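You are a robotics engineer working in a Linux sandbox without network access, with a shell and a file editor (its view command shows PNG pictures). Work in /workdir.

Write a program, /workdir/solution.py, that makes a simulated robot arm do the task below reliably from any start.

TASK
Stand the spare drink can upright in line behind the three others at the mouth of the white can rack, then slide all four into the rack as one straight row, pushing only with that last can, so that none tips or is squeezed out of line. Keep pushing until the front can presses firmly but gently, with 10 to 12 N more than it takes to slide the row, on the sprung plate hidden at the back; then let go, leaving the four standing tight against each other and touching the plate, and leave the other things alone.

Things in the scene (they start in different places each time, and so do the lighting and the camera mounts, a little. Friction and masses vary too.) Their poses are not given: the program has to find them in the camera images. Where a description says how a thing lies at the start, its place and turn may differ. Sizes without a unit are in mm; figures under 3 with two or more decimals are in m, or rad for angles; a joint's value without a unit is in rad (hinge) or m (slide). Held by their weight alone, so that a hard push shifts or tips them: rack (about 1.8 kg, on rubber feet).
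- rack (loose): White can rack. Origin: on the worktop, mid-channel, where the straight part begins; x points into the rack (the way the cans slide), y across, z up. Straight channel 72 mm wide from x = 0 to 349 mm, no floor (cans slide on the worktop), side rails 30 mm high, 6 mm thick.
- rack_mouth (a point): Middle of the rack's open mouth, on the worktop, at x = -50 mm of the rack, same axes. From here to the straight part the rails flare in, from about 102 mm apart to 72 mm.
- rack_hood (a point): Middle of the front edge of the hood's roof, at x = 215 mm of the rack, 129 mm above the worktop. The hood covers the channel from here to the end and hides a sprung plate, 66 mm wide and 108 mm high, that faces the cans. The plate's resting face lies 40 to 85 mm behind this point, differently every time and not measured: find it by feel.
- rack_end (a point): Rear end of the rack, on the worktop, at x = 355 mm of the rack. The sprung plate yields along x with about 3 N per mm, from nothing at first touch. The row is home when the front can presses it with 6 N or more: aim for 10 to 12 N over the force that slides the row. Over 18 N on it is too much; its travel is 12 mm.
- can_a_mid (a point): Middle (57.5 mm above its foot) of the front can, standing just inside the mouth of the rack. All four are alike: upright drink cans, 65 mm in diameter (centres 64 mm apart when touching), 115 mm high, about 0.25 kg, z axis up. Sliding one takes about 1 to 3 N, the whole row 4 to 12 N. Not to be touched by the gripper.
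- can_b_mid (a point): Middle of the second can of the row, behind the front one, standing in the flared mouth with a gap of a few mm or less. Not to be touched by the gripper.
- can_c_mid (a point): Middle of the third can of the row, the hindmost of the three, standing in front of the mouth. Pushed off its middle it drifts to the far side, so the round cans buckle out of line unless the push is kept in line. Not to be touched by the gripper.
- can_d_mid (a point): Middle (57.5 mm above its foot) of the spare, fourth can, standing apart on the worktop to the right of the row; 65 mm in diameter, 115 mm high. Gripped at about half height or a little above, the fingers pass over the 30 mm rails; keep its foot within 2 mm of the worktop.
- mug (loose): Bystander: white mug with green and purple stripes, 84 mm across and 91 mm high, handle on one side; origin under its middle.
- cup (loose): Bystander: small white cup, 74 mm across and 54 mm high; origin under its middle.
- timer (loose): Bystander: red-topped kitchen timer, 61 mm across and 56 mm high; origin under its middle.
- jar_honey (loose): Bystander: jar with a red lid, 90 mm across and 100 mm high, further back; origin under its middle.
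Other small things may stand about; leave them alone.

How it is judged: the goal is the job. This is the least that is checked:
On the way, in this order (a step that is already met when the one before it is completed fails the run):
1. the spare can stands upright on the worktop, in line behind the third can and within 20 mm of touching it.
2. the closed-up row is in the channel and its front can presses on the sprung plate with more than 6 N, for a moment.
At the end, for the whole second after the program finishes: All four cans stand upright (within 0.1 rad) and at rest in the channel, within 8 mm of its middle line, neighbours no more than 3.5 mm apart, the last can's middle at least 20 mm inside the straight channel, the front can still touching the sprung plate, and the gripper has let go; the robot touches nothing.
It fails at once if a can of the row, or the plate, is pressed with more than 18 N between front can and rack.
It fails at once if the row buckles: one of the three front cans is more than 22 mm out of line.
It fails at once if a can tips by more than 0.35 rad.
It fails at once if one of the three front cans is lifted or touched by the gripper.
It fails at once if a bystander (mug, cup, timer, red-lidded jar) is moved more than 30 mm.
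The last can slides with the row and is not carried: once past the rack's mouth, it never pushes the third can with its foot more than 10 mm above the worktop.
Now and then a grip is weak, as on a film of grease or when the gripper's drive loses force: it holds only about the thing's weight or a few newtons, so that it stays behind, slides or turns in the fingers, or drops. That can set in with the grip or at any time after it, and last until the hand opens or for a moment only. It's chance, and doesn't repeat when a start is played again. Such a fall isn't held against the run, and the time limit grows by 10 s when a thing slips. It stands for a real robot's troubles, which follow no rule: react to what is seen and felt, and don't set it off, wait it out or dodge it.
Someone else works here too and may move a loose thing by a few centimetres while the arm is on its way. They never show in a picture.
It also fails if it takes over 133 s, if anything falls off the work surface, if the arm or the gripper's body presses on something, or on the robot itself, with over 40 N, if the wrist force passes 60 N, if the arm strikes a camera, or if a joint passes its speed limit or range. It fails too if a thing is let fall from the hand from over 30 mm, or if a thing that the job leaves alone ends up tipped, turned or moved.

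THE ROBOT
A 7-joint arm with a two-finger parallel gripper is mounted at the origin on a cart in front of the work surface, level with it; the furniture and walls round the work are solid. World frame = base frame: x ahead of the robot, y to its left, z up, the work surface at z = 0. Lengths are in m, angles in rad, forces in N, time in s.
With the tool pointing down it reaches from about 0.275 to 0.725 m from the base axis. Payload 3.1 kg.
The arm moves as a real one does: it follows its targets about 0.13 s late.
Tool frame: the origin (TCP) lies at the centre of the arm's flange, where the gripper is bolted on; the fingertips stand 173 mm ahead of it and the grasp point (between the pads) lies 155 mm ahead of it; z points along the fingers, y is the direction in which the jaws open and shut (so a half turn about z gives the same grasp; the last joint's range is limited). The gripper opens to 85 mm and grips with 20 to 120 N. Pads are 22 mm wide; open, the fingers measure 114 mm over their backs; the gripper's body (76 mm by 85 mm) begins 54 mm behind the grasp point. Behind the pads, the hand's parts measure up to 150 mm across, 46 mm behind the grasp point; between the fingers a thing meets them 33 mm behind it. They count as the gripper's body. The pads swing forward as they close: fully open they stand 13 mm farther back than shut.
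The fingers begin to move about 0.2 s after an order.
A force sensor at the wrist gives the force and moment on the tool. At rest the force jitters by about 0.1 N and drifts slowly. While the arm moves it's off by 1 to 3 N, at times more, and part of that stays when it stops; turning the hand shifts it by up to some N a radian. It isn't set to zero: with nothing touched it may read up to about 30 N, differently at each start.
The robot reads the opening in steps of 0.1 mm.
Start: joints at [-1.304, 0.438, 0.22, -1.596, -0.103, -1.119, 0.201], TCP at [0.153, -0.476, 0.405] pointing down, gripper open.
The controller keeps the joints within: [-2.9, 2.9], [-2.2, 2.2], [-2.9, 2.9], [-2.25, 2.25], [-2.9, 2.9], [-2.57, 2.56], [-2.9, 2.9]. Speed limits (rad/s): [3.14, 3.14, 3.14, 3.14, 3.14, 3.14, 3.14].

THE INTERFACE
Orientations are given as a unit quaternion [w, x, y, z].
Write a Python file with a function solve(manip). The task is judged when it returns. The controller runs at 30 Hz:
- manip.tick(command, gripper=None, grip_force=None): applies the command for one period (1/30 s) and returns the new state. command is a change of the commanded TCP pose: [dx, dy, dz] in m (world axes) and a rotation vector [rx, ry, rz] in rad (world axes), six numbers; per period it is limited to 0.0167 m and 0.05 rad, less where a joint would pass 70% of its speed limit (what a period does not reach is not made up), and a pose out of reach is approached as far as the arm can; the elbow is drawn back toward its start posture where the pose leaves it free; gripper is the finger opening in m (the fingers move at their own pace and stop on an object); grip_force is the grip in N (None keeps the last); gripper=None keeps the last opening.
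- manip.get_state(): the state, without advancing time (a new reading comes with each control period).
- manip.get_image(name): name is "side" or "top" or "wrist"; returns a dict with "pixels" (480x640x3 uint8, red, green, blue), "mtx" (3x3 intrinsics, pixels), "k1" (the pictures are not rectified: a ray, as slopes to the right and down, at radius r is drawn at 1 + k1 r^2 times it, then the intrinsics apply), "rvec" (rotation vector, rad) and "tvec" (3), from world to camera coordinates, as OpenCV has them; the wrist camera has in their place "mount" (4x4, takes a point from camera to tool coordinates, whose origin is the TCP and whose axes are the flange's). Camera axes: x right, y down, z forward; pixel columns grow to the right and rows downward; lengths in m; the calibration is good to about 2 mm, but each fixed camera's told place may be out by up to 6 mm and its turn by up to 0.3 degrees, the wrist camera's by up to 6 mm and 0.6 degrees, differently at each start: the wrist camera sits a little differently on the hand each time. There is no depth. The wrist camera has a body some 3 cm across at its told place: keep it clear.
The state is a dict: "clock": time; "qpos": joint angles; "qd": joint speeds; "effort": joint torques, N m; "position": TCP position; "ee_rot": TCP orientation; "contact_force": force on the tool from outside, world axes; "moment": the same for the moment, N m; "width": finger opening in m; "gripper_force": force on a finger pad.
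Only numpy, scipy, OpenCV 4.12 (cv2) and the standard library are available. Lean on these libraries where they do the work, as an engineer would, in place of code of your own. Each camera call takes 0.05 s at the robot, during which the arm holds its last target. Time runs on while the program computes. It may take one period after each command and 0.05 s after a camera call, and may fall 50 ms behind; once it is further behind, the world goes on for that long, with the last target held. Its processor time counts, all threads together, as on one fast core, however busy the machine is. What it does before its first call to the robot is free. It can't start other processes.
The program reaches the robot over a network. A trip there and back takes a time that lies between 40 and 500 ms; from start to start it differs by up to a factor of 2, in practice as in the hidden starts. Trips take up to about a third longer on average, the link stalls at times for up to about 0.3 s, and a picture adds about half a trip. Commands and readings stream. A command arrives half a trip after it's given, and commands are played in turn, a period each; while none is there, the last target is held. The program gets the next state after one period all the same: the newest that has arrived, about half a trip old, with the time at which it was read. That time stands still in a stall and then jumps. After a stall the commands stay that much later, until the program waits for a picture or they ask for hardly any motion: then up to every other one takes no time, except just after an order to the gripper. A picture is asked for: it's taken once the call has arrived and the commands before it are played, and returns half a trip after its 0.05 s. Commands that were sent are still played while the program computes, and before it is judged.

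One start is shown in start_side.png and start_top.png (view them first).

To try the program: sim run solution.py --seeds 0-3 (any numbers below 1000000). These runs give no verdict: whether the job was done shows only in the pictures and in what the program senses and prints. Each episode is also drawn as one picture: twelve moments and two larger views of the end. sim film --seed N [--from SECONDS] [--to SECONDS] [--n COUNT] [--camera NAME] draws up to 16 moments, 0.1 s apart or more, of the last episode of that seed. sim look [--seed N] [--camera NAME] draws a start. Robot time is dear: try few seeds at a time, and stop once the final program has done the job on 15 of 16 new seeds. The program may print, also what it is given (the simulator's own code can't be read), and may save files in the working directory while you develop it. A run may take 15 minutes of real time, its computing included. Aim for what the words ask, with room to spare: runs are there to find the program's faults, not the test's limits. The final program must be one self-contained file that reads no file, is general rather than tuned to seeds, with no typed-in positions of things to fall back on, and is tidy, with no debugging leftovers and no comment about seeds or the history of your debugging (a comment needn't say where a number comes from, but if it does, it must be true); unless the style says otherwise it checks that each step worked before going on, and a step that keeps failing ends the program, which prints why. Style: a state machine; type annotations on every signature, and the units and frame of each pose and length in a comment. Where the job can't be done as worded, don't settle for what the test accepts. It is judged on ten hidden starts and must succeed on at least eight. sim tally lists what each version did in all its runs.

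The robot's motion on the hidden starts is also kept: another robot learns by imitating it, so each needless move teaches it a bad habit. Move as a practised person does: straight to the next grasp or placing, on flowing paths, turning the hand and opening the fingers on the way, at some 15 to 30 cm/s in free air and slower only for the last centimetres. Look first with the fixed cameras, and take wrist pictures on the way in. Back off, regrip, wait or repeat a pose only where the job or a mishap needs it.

View /workdir/start_side.png

View /workdir/start_top.png

```bash
cd /workdir; ls -la; sim --help; sim run --help; sim look --help; sim film --help; nproc; python3 -c "import cv2,scipy,numpy;print(cv2.__version__,scipy.__version__,numpy.__version__)"; python3 -c "import matplotlib"
```

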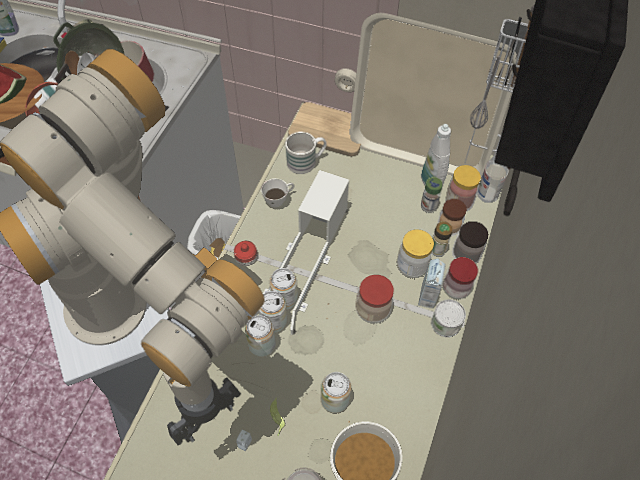

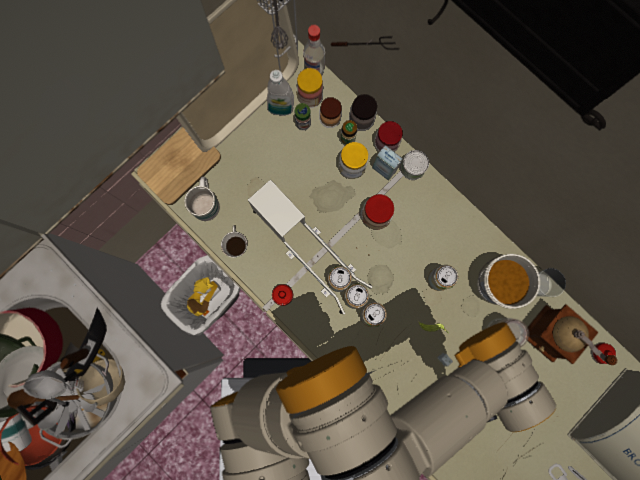

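```text
total 928
drwxr-xr-x  3 agent agent   4096 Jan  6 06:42 .
drwxr-xr-x 23 root  root    4096 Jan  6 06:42 ..
drwxr-xr-x  2 agent agent   4096 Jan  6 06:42 pics
-rw-r--r--  1 agent agent 500049 Jan  1  1970 start_side.png
-rw-r--r--  1 agent agent 430540 Jan  1  1970 start_top.png
usage: sim [-h] {run,look,film,tally} ...

positional arguments:
  {run,look,film,tally}

options:
  -h, --help            show this help message and exit
usage: sim run [-h] [--seeds SEEDS] [--film] program

positional arguments:
  program

options:
  -h, --help     show this help message and exit
  --seeds SEEDS
  --film
usage: sim look [-h] [--seed SEED] [--camera CAMERA]

options:
  -h, --help       show this help message and exit
  --seed SEED
  --camera CAMERA
usage: sim film [-h] [--seed SEED] [--from START] [--to STOP] [--n N]
                [--camera CAMERA]

options:
  -h, --help       show this help message and exit
  --seed SEED
  --from START
  --to STOP
  --n N
  --camera CAMERA
4
4.12.0 1.16.1 2.3.5
Traceback (most recent call last):
  File "<string>", line 1, in <module>
    import matplotlib
ModuleNotFoundError: No module named 'matplotlib'
```

```bash
cd /workdir; mkdir -p data; cat > grab.py <<'E'
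import pickle, time, os, glob
def solve(manip):
    s=manip.get_state(); print(s)
    d={'s':s}
    for n in ('top','side','wrist'):
        d[n]=manip.get_image(n); print(n,{k:v for k,v in d[n].items() if k!='pixels'}, manip.get_state()['clock'])
    k=len(glob.glob('data/g*.pkl'))
    pickle.dump(d,open(f'data/g{k}.pkl','wb'))
E
time sim run grab.py --seeds 0-0; ls pics data; sim tally; time sim look --seed 1; ls pics
```

```text
seed 0: ran (3.26 s)
  peaks (forces smoothed over 0.04 s; joint_speed as a share of its limit): {'wrist_N': 0.42, 'joint_speed': 0.0}
  printed:
    {'clock': 0.0, 'qpos': array([-1.30360385,  0.44524027,  0.22063118, -1.60166014, -0.10168696,
           -1.11936932,  0.20130876]), 'qd': array([-0.01031452, -0.00407624, -0.01027186,  0.00194228, -0.00219037,
            0.00270853,  0.00047782]), 'effort': array([-8.16533059e-03, -6.25257629e+01, -3.29105787e+00,  2.07795365e+01,
           -1.84392380e+00, -1.33044613e-01,  8.58487665e-03]), 'position': array([ 0.15285741, -0.47431242,  0.39916095]), 'ee_rot': array([-0.00429223,  0.80827564, -0.58876593, -0.00517114]), 'contact_force': array([  3.87593972,   7.53602055, -12.62834963]), 'moment': array([ 0.24610554, -0.01378867,  0.06585995]), 'gripper_force': 0.0, 'width': 0.085408}
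    top {'mtx': array([[549.34362069,   0.        , 321.55145263],
           [  0.        , 549.34362069, 237.48687759],
           [  0.        ,   0.        ,   1.        ]]), 'k1': -0.021723712806884087, 'rvec': array([ 2.14803804, -2.14209619,  0.16139529]), 'tvec': array([-0.10269891,  0.53717012,  1.50756767])} 0.4417
    side {'mtx': array([[636.74663514,   0.        , 312.04583081],
           [  0.        , 636.74663514, 248.55004053],
           [  0.        ,   0.        ,   1.        ]]), 'k1': -0.1673041410377013, 'rvec': array([ 2.52960191, -0.59622902,  0.1483712 ]), 'tvec': array([-0.50958248,  0.15051208,  1.57774951])} 1.1083
    wrist {'mtx': array([[470.21414497,   0.        , 319.25797566],
           [  0.        , 470.21414497, 239.46818075],
           [  0.        ,   0.        ,   1.        ]]), 'k1': -0.09745887792728251, 'mount': array([[ 3.80841105e-04, -9.48472671e-01, -3.16858719e-01,
             8.13128741e-02],
           [ 9.99999452e-01,  6.70368609e-04, -8.04729029e-04,
            -1.22200435e-02],
           [ 9.75675630e-04, -3.16858239e-01,  9.48472406e-01,
             3.01298896e-02],
           [ 0.00000000e+00,  0.00000000e+00,  0.00000000e+00,
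             1.00000000e+00]])} 1.7667
1 run
data:
g0.pkl

pics:
version 1, grab.py: 1 runs, on seeds 0; peak wrist force 0 N, highest fall 0 mm, largest shift of a thing to be left alone 0 mm
The program as it stands hasn't run.
picture: /workdir/pics/look_1.png
look_1.png

real	0m27.427s
user	0m0.034s
sys	0m0.000s

real	0m33.361s
user	0m0.034s
sys	0m0.004s
```

View /workdir/pics/look_1.png

```bash
cd /workdir; time sim run grab.py --seeds 1-7 | grep -v '^     ' | cut -c1-200 | grep -E "seed|\} [0-9]"; ls data pics
```

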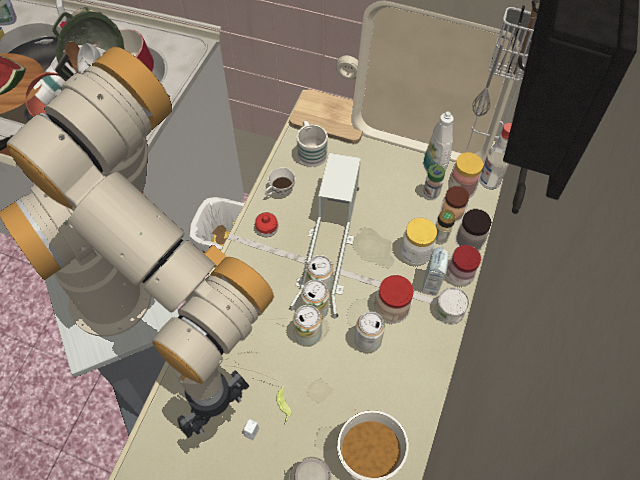

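```text
seed 1: ran (2.42 s)
seed 2: ran (2.78 s)
seed 3: ran (2.81 s)
seed 4: ran (2.98 s)
seed 5: ran (2.93 s)
seed 6: ran (2.82 s)
seed 7: ran (2.41 s)
data:
g0.pkl
g1.pkl
g2.pkl
g3.pkl
g4.pkl
g5.pkl
g6.pkl
g7.pkl

pics:
look_1.png

real	0m47.576s
user	0m0.041s
sys	0m0.029s
```

```bash
cd /workdir; cat > v1.py <<'E'
import pickle,cv2,numpy as np
D=[pickle.load(open(f'data/g{k}.pkl','rb')) for k in range(8)]
for n,(x0,y0,x1,y1) in dict(top=(200,140,520,380),side=(180,140,460,450)).items():
    ims=[cv2.resize(d[n]['pixels'][y0:y1,x0:x1,::-1],None,fx=1.6,fy=1.6,interpolation=cv2.INTER_CUBIC) for d in D]
    cv2.imwrite(f'pics/all_{n}.png',np.vstack([np.hstack(ims[:4]),np.hstack(ims[4:])]))
    cv2.imwrite(f'pics/z_{n}.png',cv2.resize(D[0][n]['pixels'][y0:y1,x0:x1,::-1],None,fx=4,fy=4,interpolation=cv2.INTER_CUBIC))
cv2.imwrite('pics/w.png',np.hstack([D[k]['wrist']['pixels'][...,::-1] for k in (0,1)]))
for d in D:
    for n in ('top','side'):
        R=cv2.Rodrigues(d[n]['rvec'])[0]; print(n,-R.T@d[n]['tvec'],d[n]['mtx'][0,0],d[n]['k1'])
    print(d['wrist']['mount'][:3,3],d['wrist']['mtx'][0,0], d['s']['position'],d['s']['ee_rot'])
E
python3 v1.py
```

View /workdir/pics/all_top.png

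View /workdir/pics/all_side.png

View /workdir/pics/z_top.png

View /workdir/pics/z_side.png

View /workdir/pics/w.png

```text
top [ 0.30850998 -0.09886204  1.57063903] 549.343620687856 -0.021723712806884087
side [ 0.16696497 -0.85907181  1.41624152] 636.7466351360008 -0.1673041410377013
[ 0.08131287 -0.01222004  0.03012989] 470.21414497140836 [ 0.15285741 -0.47431242  0.39916095] [-0.00429223  0.80827564 -0.58876593 -0.00517114]
top [ 0.30828621 -0.10955263  1.56615528] 549.343620687856 -0.021723712806884087
side [ 0.18454728 -0.85408021  1.43944408] 636.7466351360008 -0.1673041410377013
[ 0.08131241 -0.01221614  0.03013068] 470.21414497140836 [ 0.15285755 -0.47431252  0.39915659] [-0.0042913   0.80827867 -0.5887618  -0.00516947]
top [ 0.29455813 -0.1170772   1.59502425] 549.343620687856 -0.021723712806884087
side [ 0.18962635 -0.85913286  1.43453116] 636.7466351360008 -0.1673041410377013
[ 0.08131503 -0.01220934  0.03013074] 470.21414497140836 [ 0.15286344 -0.47431436  0.39915835] [-0.00428701  0.80828168 -0.58875773 -0.00516562]
top [ 0.30980844 -0.11750332  1.58994116] 549.343620687856 -0.021723712806884087
side [ 0.16657896 -0.86158959  1.43122767] 636.7466351360008 -0.1673041410377013
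[ 0.08131255 -0.01221683  0.03013051] 470.21414497140836 [ 0.15285903 -0.47431223  0.399158  ] [-0.00429357  0.8082758  -0.58876574 -0.00516722]
top [ 0.31047628 -0.11134591  1.56275302] 549.343620687856 -0.021723712806884087
side [ 0.17356441 -0.85280981  1.44000617] 636.7466351360008 -0.1673041410377013
[ 0.08131185 -0.01221676  0.03013081] 470.21414497140836 [ 0.15286023 -0.47431446  0.39915913] [-0.00429083  0.8082814  -0.58875808 -0.00516637]
top [ 0.2848954  -0.11116138  1.59276122] 549.343620687856 -0.021723712806884087
side [ 0.19550311 -0.8642742   1.42532431] 636.7466351360008 -0.1673041410377013
[ 0.08131517 -0.01221177  0.03013028] 470.21414497140836 [ 0.1528578  -0.4743084   0.39915822] [-0.00429385  0.80828211 -0.58875702 -0.00517362]
top [ 0.29267546 -0.12988503  1.59365936] 549.343620687856 -0.021723712806884087
side [ 0.16981284 -0.86413233  1.44046106] 636.7466351360008 -0.1673041410377013
[ 0.08131206 -0.01221662  0.03013075] 470.21414497140836 [ 0.15285399 -0.47431555  0.39916137] [-0.00428429  0.80827749 -0.5887635  -0.00516547]
top [ 0.30960618 -0.10062702  1.56287645] 549.343620687856 -0.021723712806884087
side [ 0.16876467 -0.8780876   1.41049885] 636.7466351360008 -0.1673041410377013
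[ 0.0813097  -0.0122143   0.03013207] 470.21414497140836 [ 0.15285353 -0.47430949  0.39915434] [-0.00429534  0.80827677 -0.58876432 -0.00517679]
```

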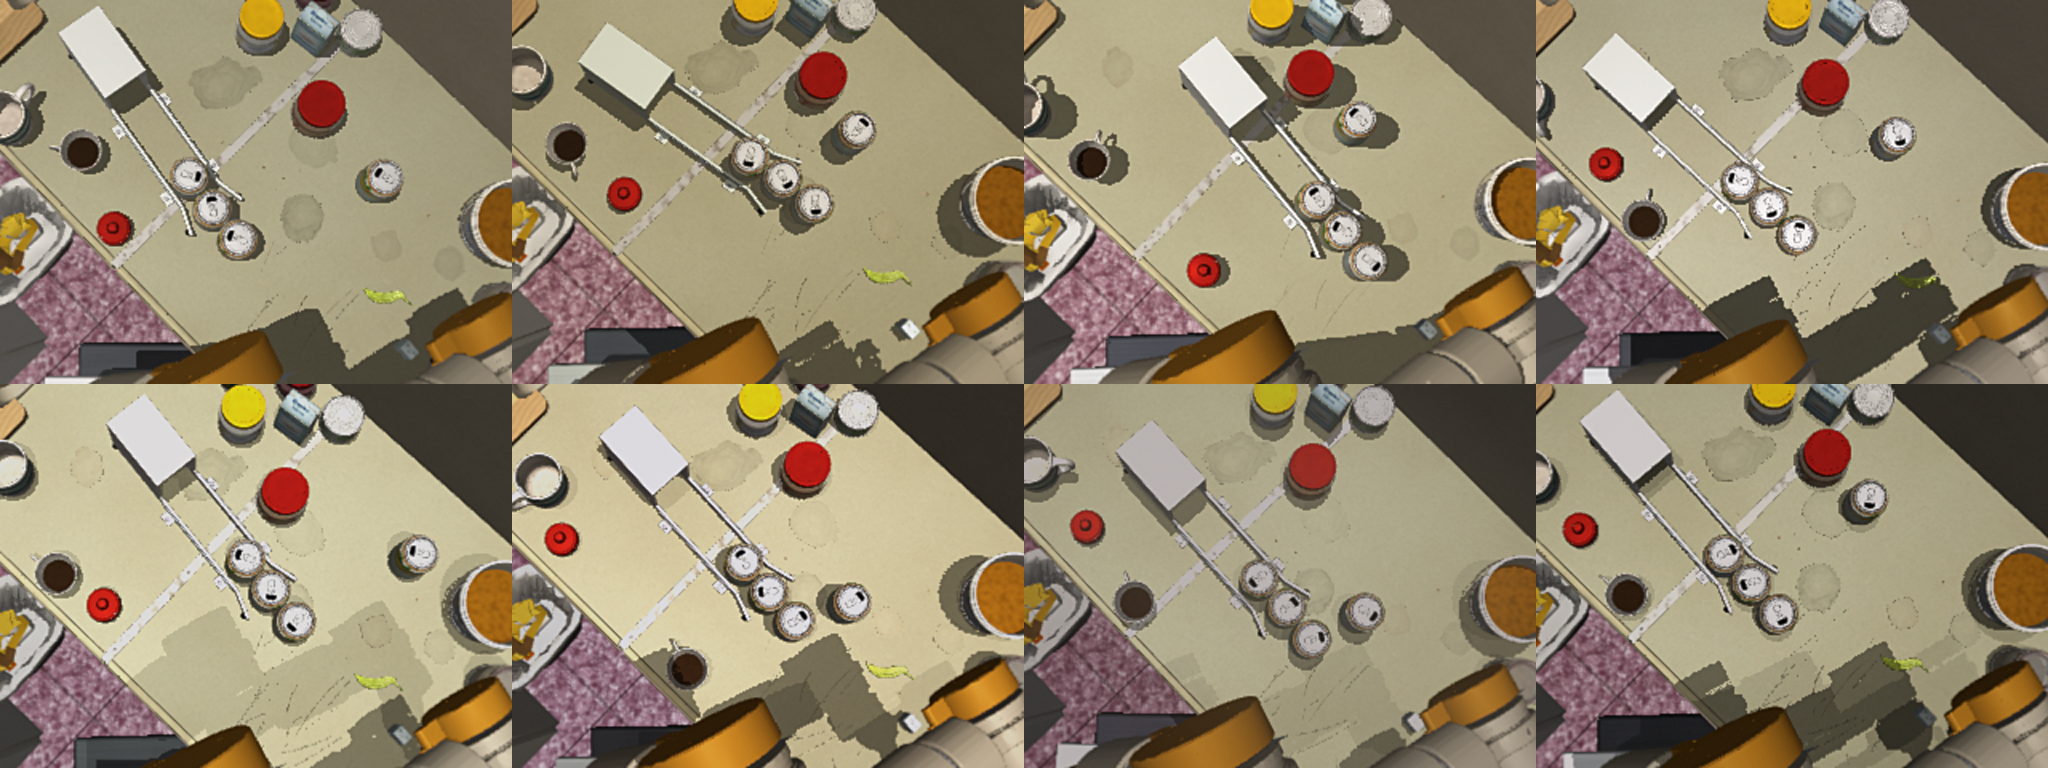

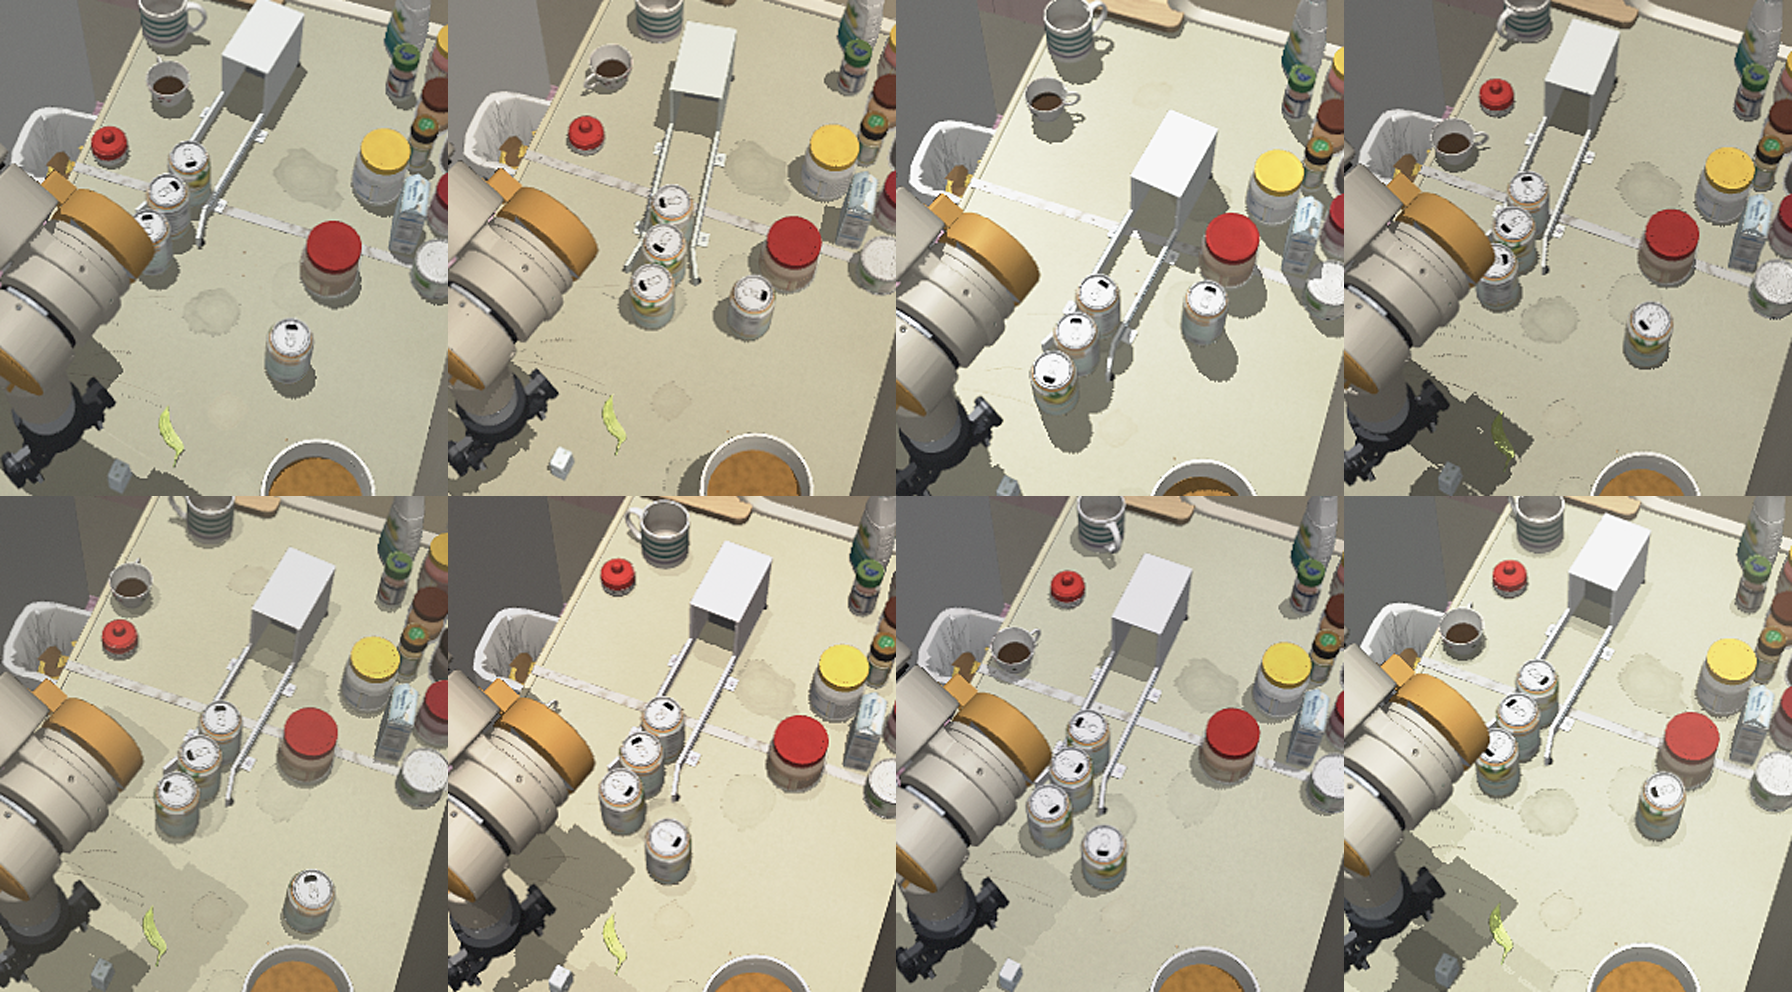

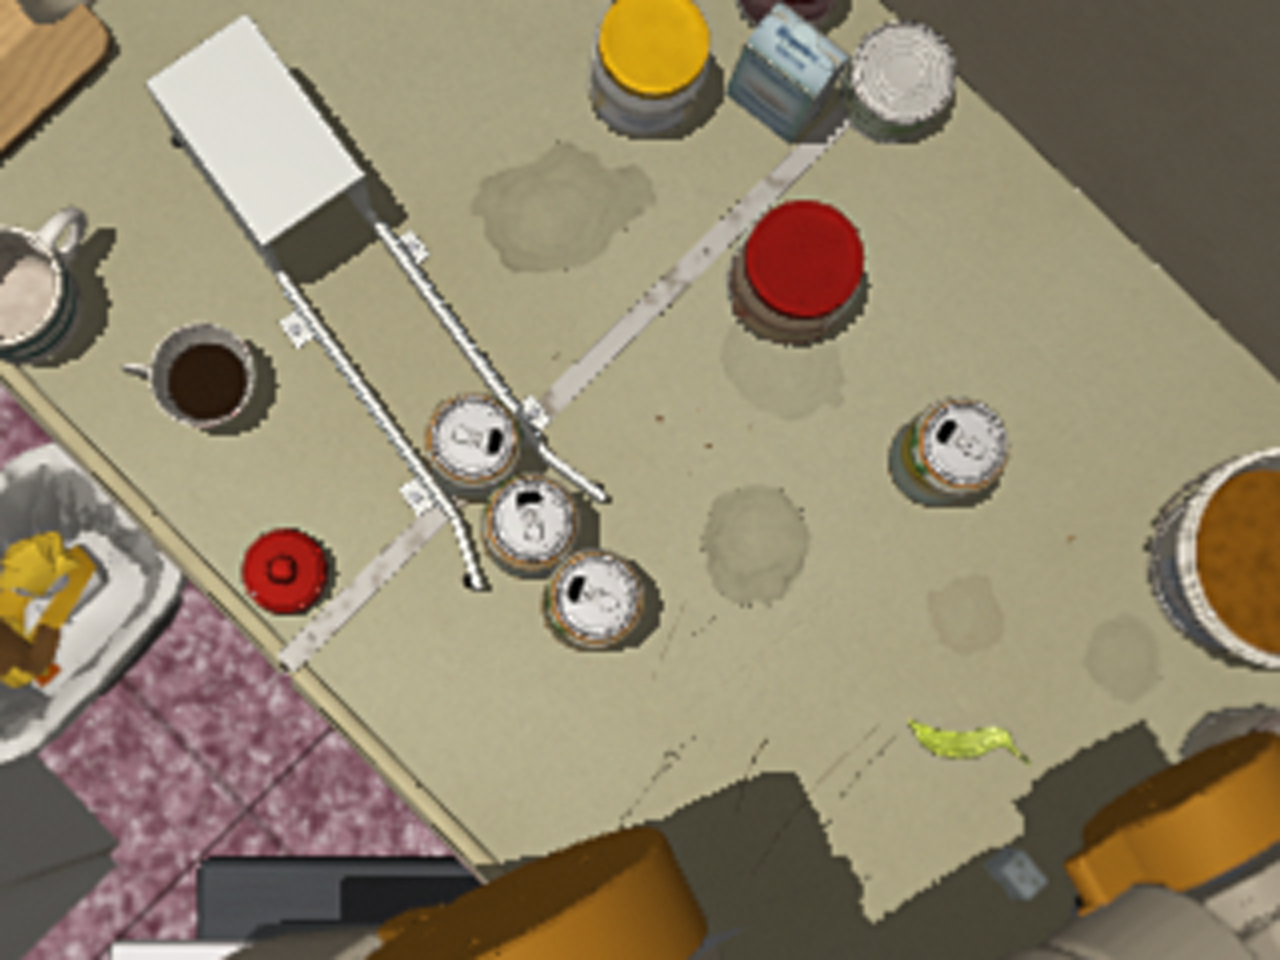

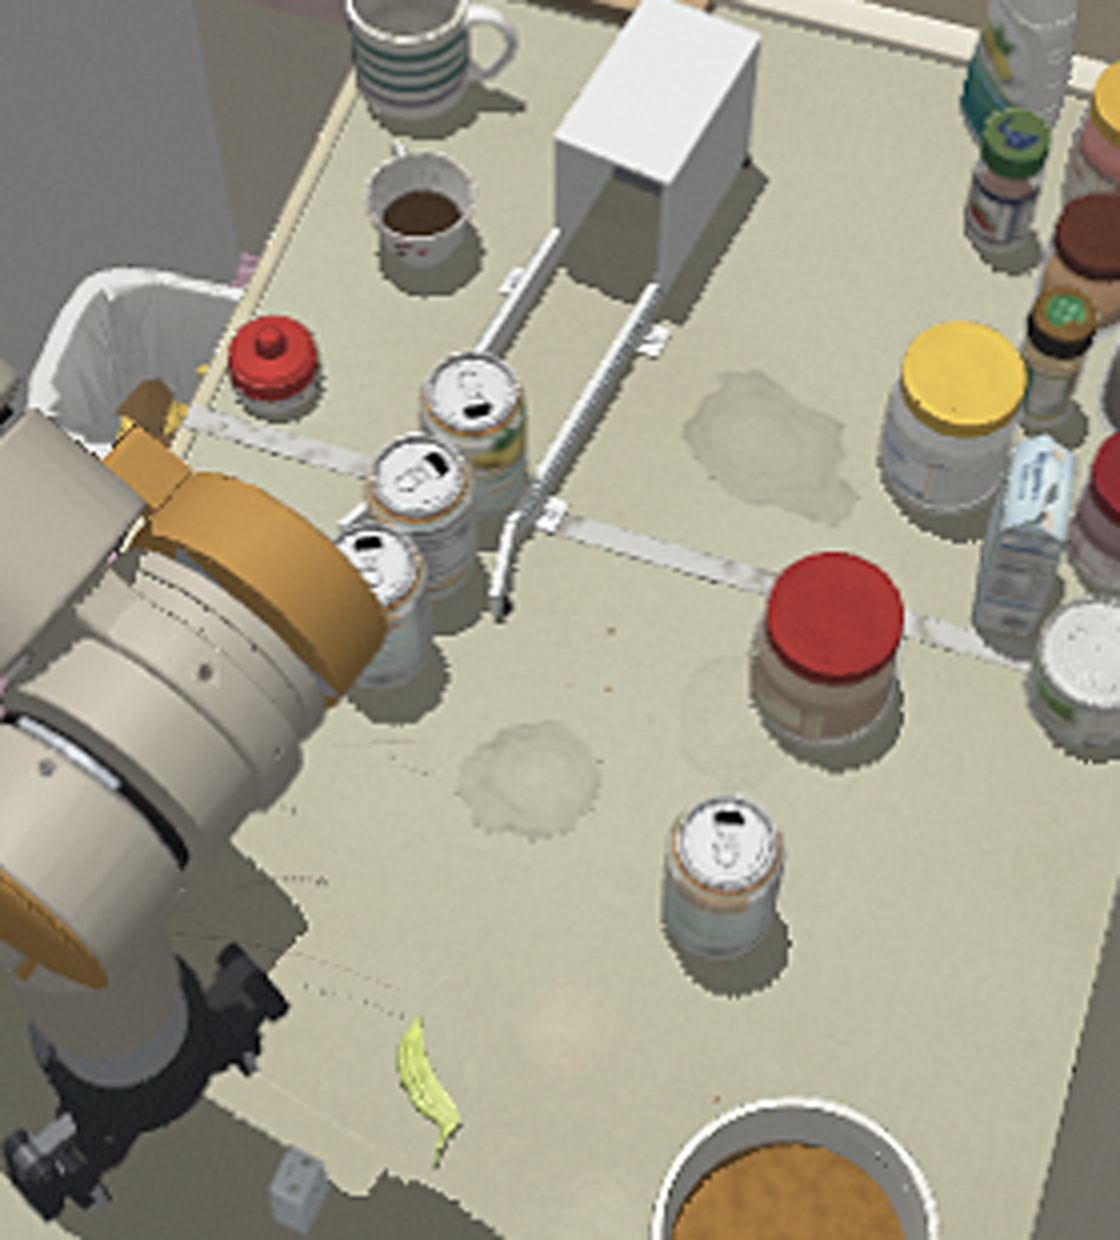

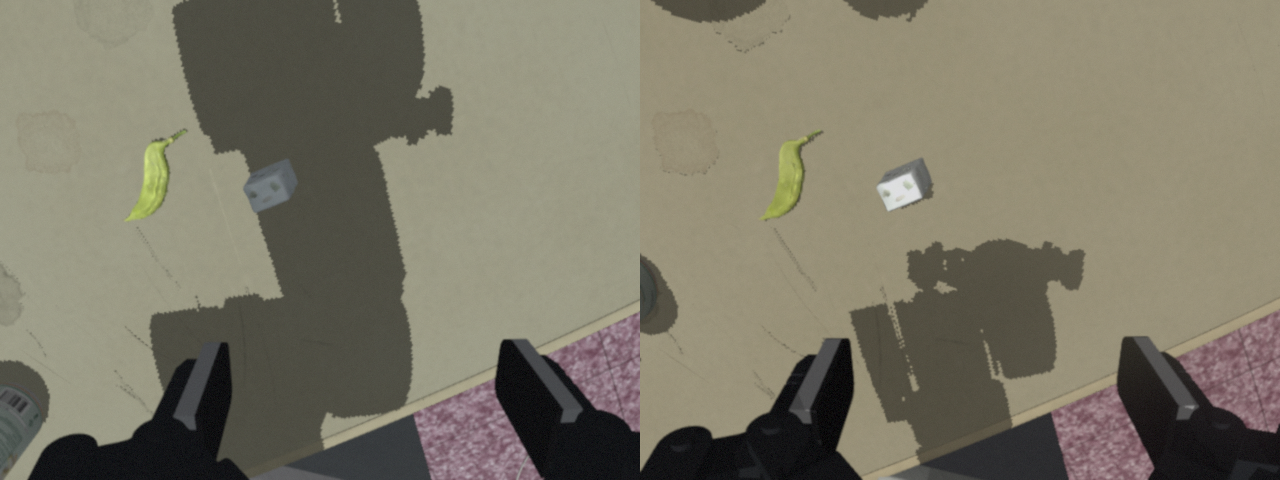

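```bash
cd /workdir; cat > v2.py <<'E'
import pickle,cv2,numpy as np
D=[pickle.load(open(f'data/g{k}.pkl','rb')) for k in range(8)]
def ortho(c,z,x0,x1,y0,y1,res):
    X,Y=np.meshgrid(np.arange(x1,x0,-res),np.arange(y1,y0,-res),indexing='ij')
    P=np.stack([X,Y,np.full_like(X,z)],-1)@cv2.Rodrigues(c['rvec'])[0].T+c['tvec']
    u=P[...,:2]/P[...,2:];u=u*(1+c['k1']*(u**2).sum(-1,keepdims=True))
    u=(u*c['mtx'][0,0]+c['mtx'][:2,2]).astype('f4')
    return cv2.remap(c['pixels'],u,None,cv2.INTER_CUBIC)
ims=[ortho(d['top'],.115,.1,.8,-.55,.2,.0015) for d in D]
cv2.imwrite('pics/o.png',np.vstack([np.hstack(ims[:4]),np.hstack(ims[4:])])[...,::-1])
w=[]
for im in ims:
    f=np.log(im.astype('f4')+8); b=f[...,2]-(f[...,0]+f[...,1])/2
    w.append(np.clip(b*500+200,0,255).astype('u1'))
cv2.imwrite('pics/ow.png',np.vstack([np.hstack(w[:4]),np.hstack(w[4:])]))
ims=[d['wrist']['pixels'][300:,130:630] for d in D]
cv2.imwrite('pics/w.png',np.vstack([np.hstack(ims[i:i+2]) for i in (0,2,4,6)])[...,::-1])
E
python3 v2.py
```

View /workdir/pics/o.png

View /workdir/pics/ow.png

View /workdir/pics/w.png

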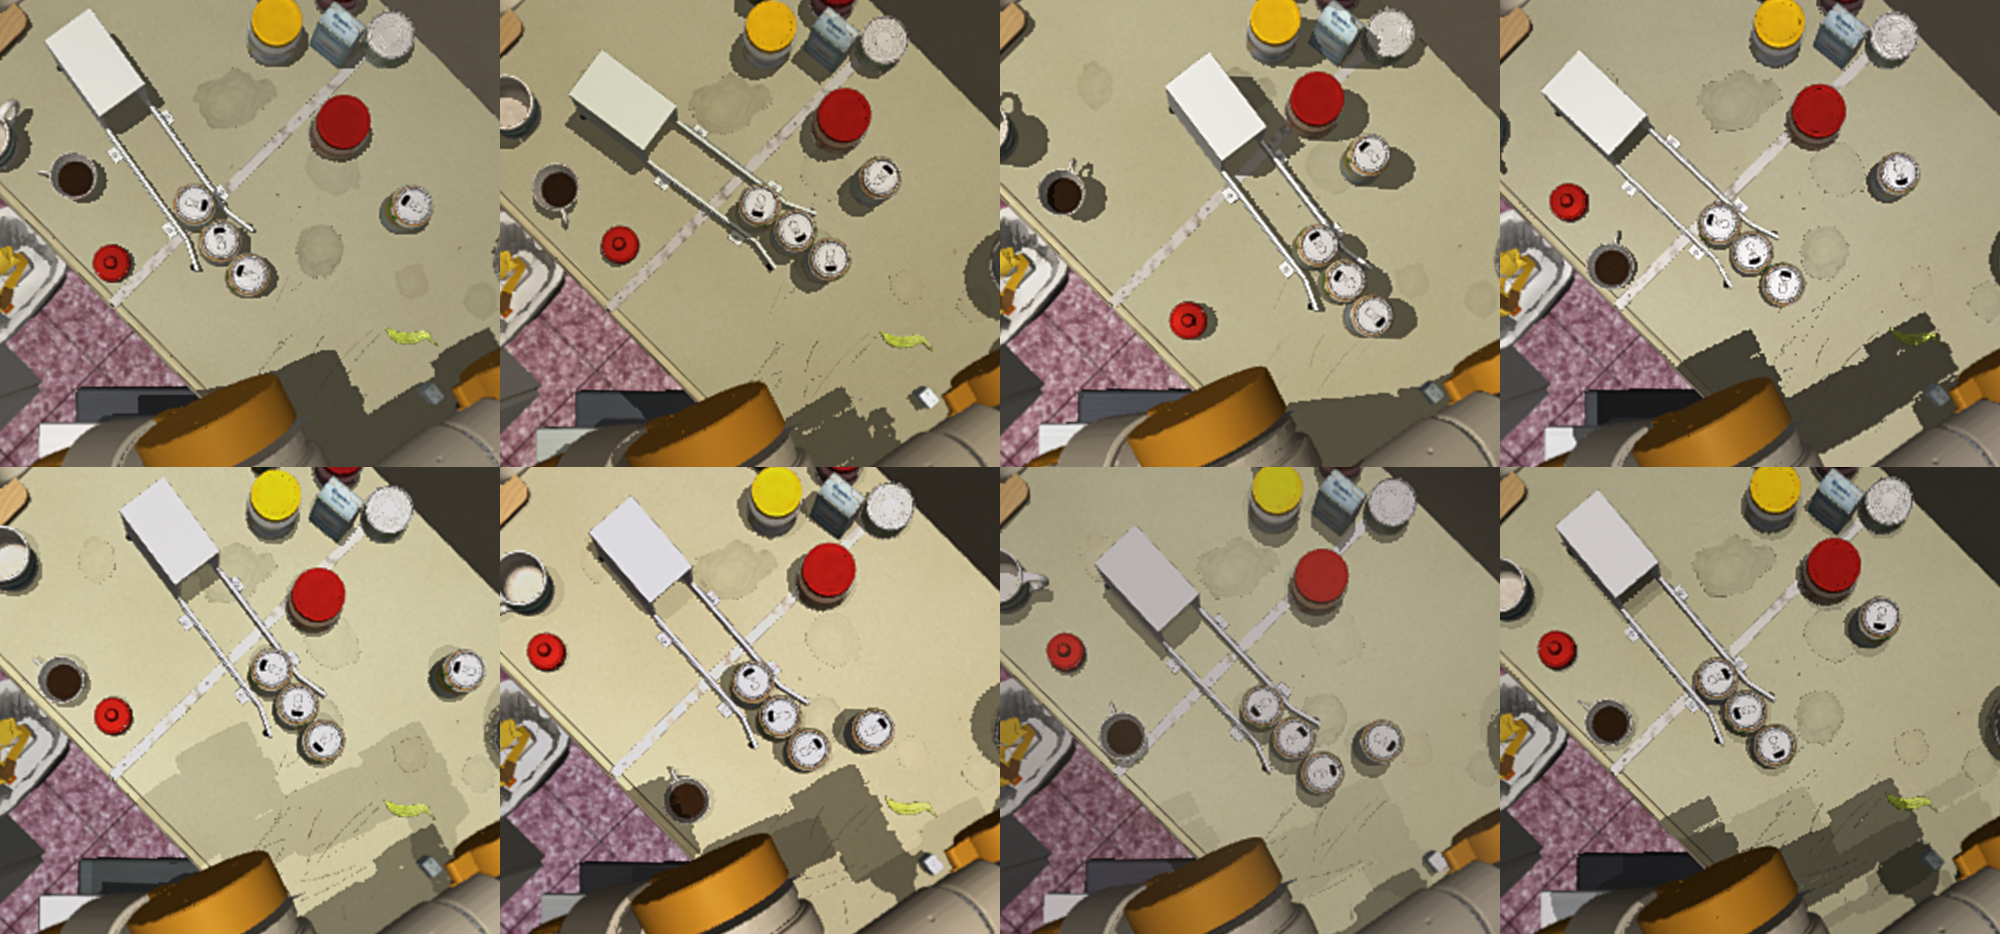

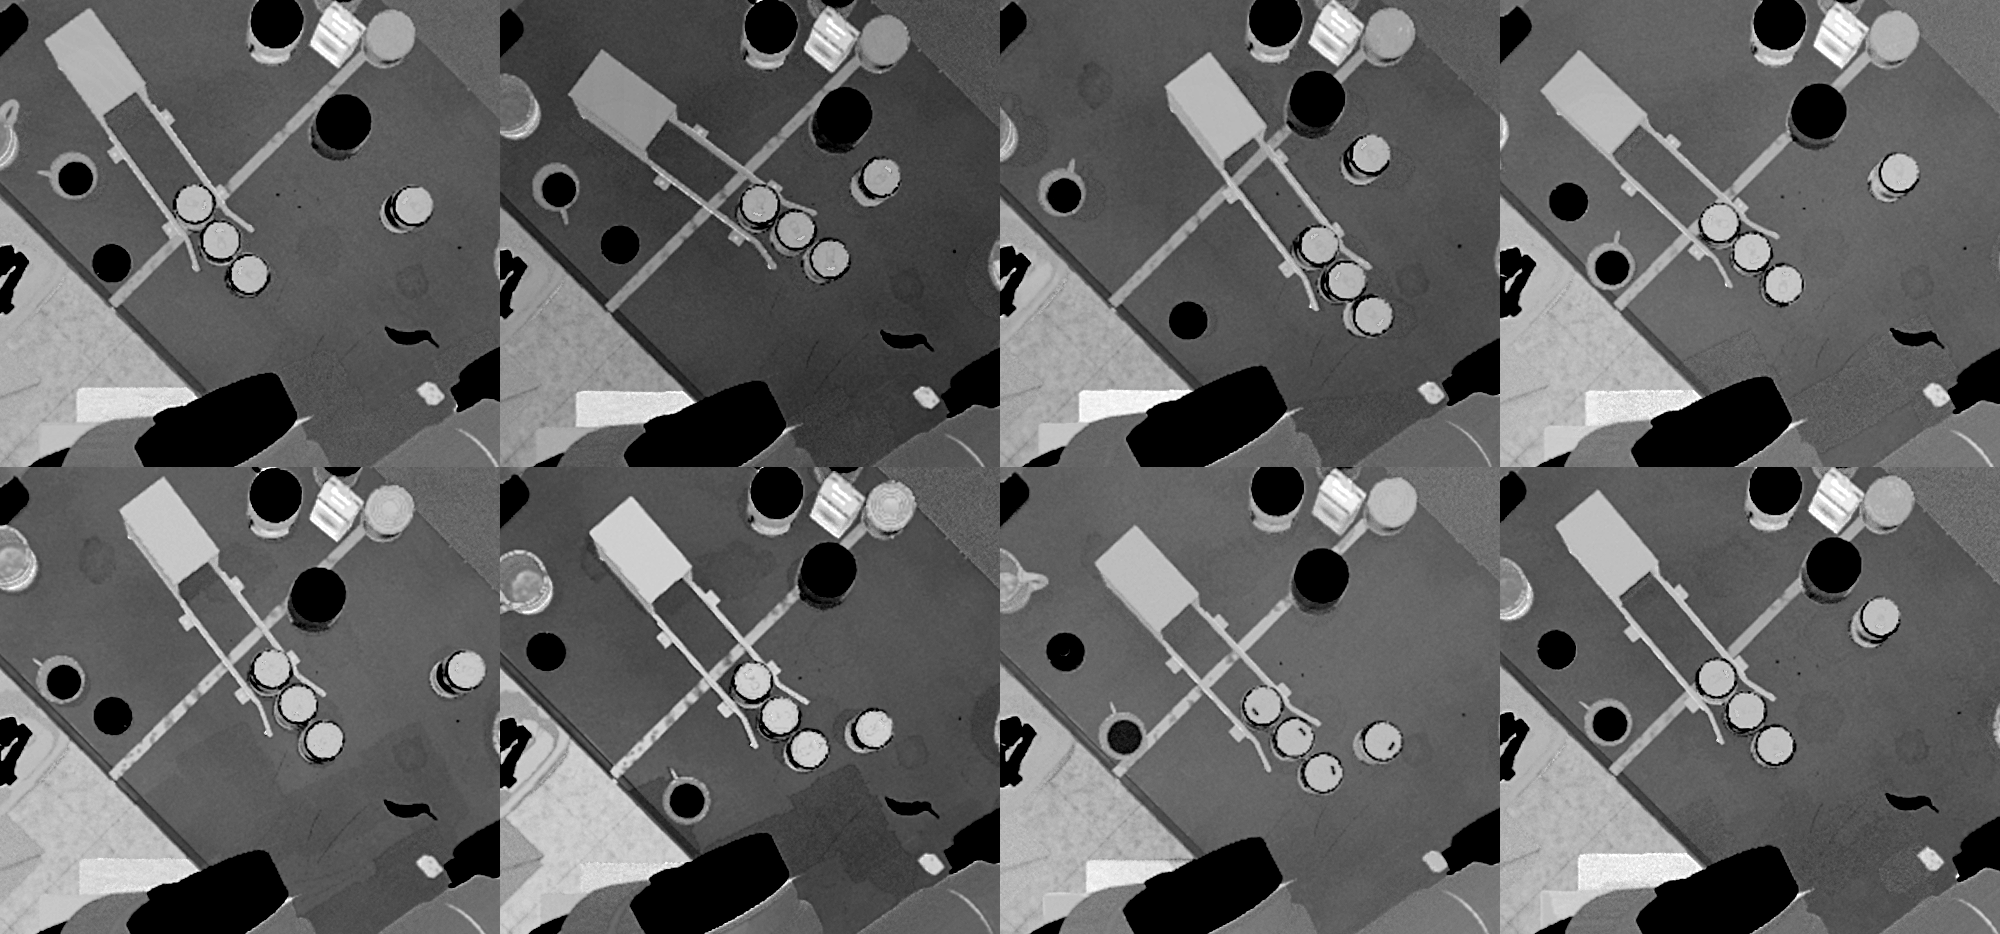

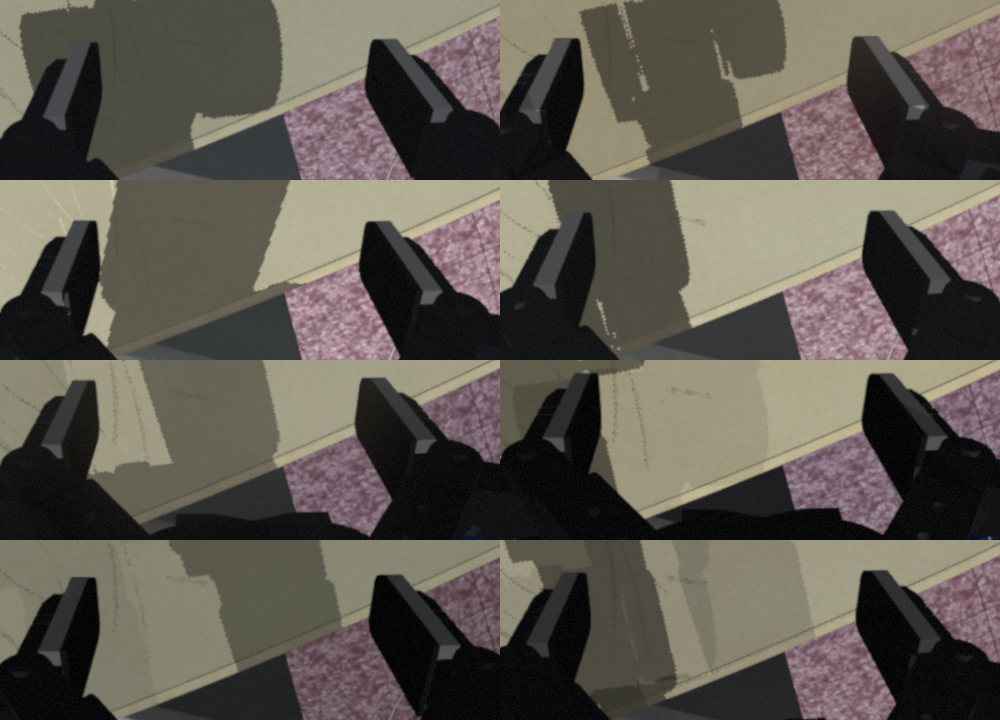

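```bash
cd /workdir; cat > vis.py <<'E'
import cv2, numpy as np
from scipy import ndimage, optimize
class View:
    def __init__(s,img,R=None,t=None):
        s.px=img['pixels']; s.K=img['mtx']; s.k1=img['k1']
        s.R=cv2.Rodrigues(np.asarray(img['rvec']))[0] if R is None else R
        s.t=np.asarray(img['tvec']) if t is None else t
        f=np.log(s.px.astype('f4')+8); s.blue=f[...,2]-(f[...,0]+f[...,1])/2
        s.eye=-s.R.T@s.t
    def project(s,P):
        P=P@s.R.T+s.t
        u=P[...,:2]/np.maximum(P[...,2:],1e-3); r2=np.minimum((u**2).sum(-1,keepdims=True),1.5)
        return u*(1+s.k1*r2)*np.diag(s.K)[:2]+s.K[:2,2]
    def sample(s,P,im=None):
        return cv2.remap(s.blue if im is None else im,s.project(P).astype('f4'),None,cv2.INTER_LINEAR,borderValue=np.nan if im is None else 0)
    def plan(s,c,half,res,z,im=None):
        a=np.arange(-half,half+res/2,res)
        X,Y=np.meshgrid(c[0]+a,c[1]+a,indexing='ij')
        P=np.stack([X,Y,np.full_like(X,z)],-1)
        return s.sample(P,im),P
def lids(v,c,half):
    res=.002
    im,P=v.plan(c,half,res,.115); im=np.nan_to_num(im,nan=-.25)
    im=np.clip(im,-.5,.1)
    a=np.arange(-17,18)*res; r=np.hypot(*np.meshgrid(a,a))
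    T=np.where(r<.0265,1,-1).astype('f4'); m=(r<.0315)
    T=(T-T[m].mean())*m
    disc=(r<.025).astype('f4');ring=((r>.027)&(r<.031)).astype('f4')
    S=cv2.filter2D(im,-1,disc/disc.sum()-ring/ring.sum())
    pk=(S==cv2.dilate(S,np.ones((21,21))))&(S>.1)
    return sorted([(S[i,j],P[i,j,:2]) for i,j in zip(*np.nonzero(pk))],key=lambda x:-x[0])
E
cat > t1.py <<'E'
from vis import *; import pickle
np.set_printoptions(precision=3,suppress=True)
for k in range(8):
    d=pickle.load(open(f'data/g{k}.pkl','rb')); v=View(d['top'])
    L=lids(v,(.4,-.15),.5)
    print(k,[(round(float(s),2),p) for s,p in L[:7]])
    p=L[0][1]; r=np.arange(.02,.036,.001); a=np.linspace(0,6.28,60)
    P=np.stack([p[0]+np.outer(r,np.cos(a)),p[1]+np.outer(r,np.sin(a)),np.full((len(r),60),.115)],-1)
    print(v.sample(P).mean(1))
E
python3 t1.py
```

```text
0 [(0.3, array([ 0.44, -0.13])), (0.3, array([ 0.39 , -0.174])), (0.27, array([ 0.492, -0.42 ])), (0.27, array([ 0.496, -0.09 ])), (0.19, array([ 0.212, -0.066])), (0.17, array([ 0.292, -0.65 ])), (0.15, array([ 0.9 , -0.01]))]
[-0.026 -0.025 -0.024 -0.024 -0.027 -0.038 -0.087 -0.194 -0.318 -0.372
 -0.349 -0.291 -0.249 -0.224 -0.206 -0.195]
1 [(0.29, array([ 0.456, -0.244])), (0.28, array([ 0.494, -0.19 ])), (0.27, array([ 0.412, -0.294])), (0.26, array([ 0.536, -0.372])), (0.24, array([ 0.9  , -0.012])), (0.21, array([ 0.202, -0.06 ])), (0.14, array([ 0.9 , -0.07]))]
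[-0.069 -0.068 -0.069 -0.071 -0.077 -0.09  -0.134 -0.229 -0.343 -0.4
 -0.387 -0.33  -0.267 -0.222 -0.202 -0.201]
2 [(0.28, array([ 0.38 , -0.318])), (0.28, array([ 0.432, -0.278])), (0.27, array([ 0.57 , -0.356])), (0.27, array([ 0.328, -0.36 ])), (0.18, array([ 0.22 , -0.058])), (0.15, array([ 0.206, -0.446])), (0.14, array([ 0.778, -0.308]))]
[-0.037 -0.036 -0.035 -0.036 -0.041 -0.058 -0.117 -0.23  -0.34  -0.374
 -0.334 -0.281 -0.253 -0.253 -0.268 -0.287]
3 [(0.3, array([ 0.422, -0.178])), (0.29, array([ 0.374, -0.224])), (0.28, array([ 0.466, -0.128])), (0.28, array([ 0.542, -0.398])), (0.19, array([ 0.208, -0.07 ])), (0.17, array([ 0.9  , -0.026])), (0.17, array([ 0.286, -0.65 ]))]
[-0.006 -0.006 -0.006 -0.007 -0.012 -0.029 -0.084 -0.192 -0.306 -0.344
 -0.312 -0.259 -0.222 -0.204 -0.199 -0.202]
4 [(0.32, array([ 0.39 , -0.286])), (0.31, array([ 0.446, -0.246])), (0.31, array([ 0.498, -0.208])), (0.29, array([ 0.496, -0.498])), (0.23, array([ 0.9 , -0.02])), (0.19, array([ 0.2  , -0.064])), (0.15, array([ 0.9  , -0.076]))]
[-0.004 -0.003 -0.003 -0.006 -0.015 -0.042 -0.109 -0.221 -0.329 -0.371
 -0.336 -0.271 -0.226 -0.214 -0.215 -0.219]
5 [(0.35, array([ 0.378, -0.262])), (0.34, array([ 0.428, -0.22 ])), (0.33, array([ 0.48 , -0.178])), (0.33, array([ 0.408, -0.36 ])), (0.22, array([ 0.9 , -0.02])), (0.18, array([ 0.22 , -0.054])), (0.15, array([ 0.77 , -0.308]))]
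[ 0.003  0.006  0.006  0.001 -0.013 -0.045 -0.111 -0.212 -0.319 -0.386
 -0.379 -0.333 -0.284 -0.255 -0.238 -0.231]
6 [(0.26, array([ 0.342, -0.284])), (0.25, array([ 0.442, -0.194])), (0.25, array([ 0.39 , -0.374])), (0.24, array([ 0.394, -0.24 ])), (0.15, array([ 0.774, -0.31 ])), (0.15, array([ 0.216, -0.06 ])), (0.14, array([0.35 , 0.148]))]
[-0.026 -0.023 -0.021 -0.022 -0.026 -0.038 -0.075 -0.154 -0.259 -0.327
 -0.319 -0.269 -0.228 -0.204 -0.191 -0.183]
7 [(0.32, array([ 0.484, -0.124])), (0.31, array([ 0.384, -0.212])), (0.29, array([ 0.434, -0.168])), (0.28, array([ 0.576, -0.37 ])), (0.21, array([ 0.206, -0.072])), (0.18, array([ 0.292, -0.65 ])), (0.15, array([ 0.776, -0.308]))]
[-0.018 -0.017 -0.016 -0.015 -0.018 -0.033 -0.094 -0.209 -0.336 -0.394
 -0.362 -0.289 -0.221 -0.174 -0.147 -0.133]
```

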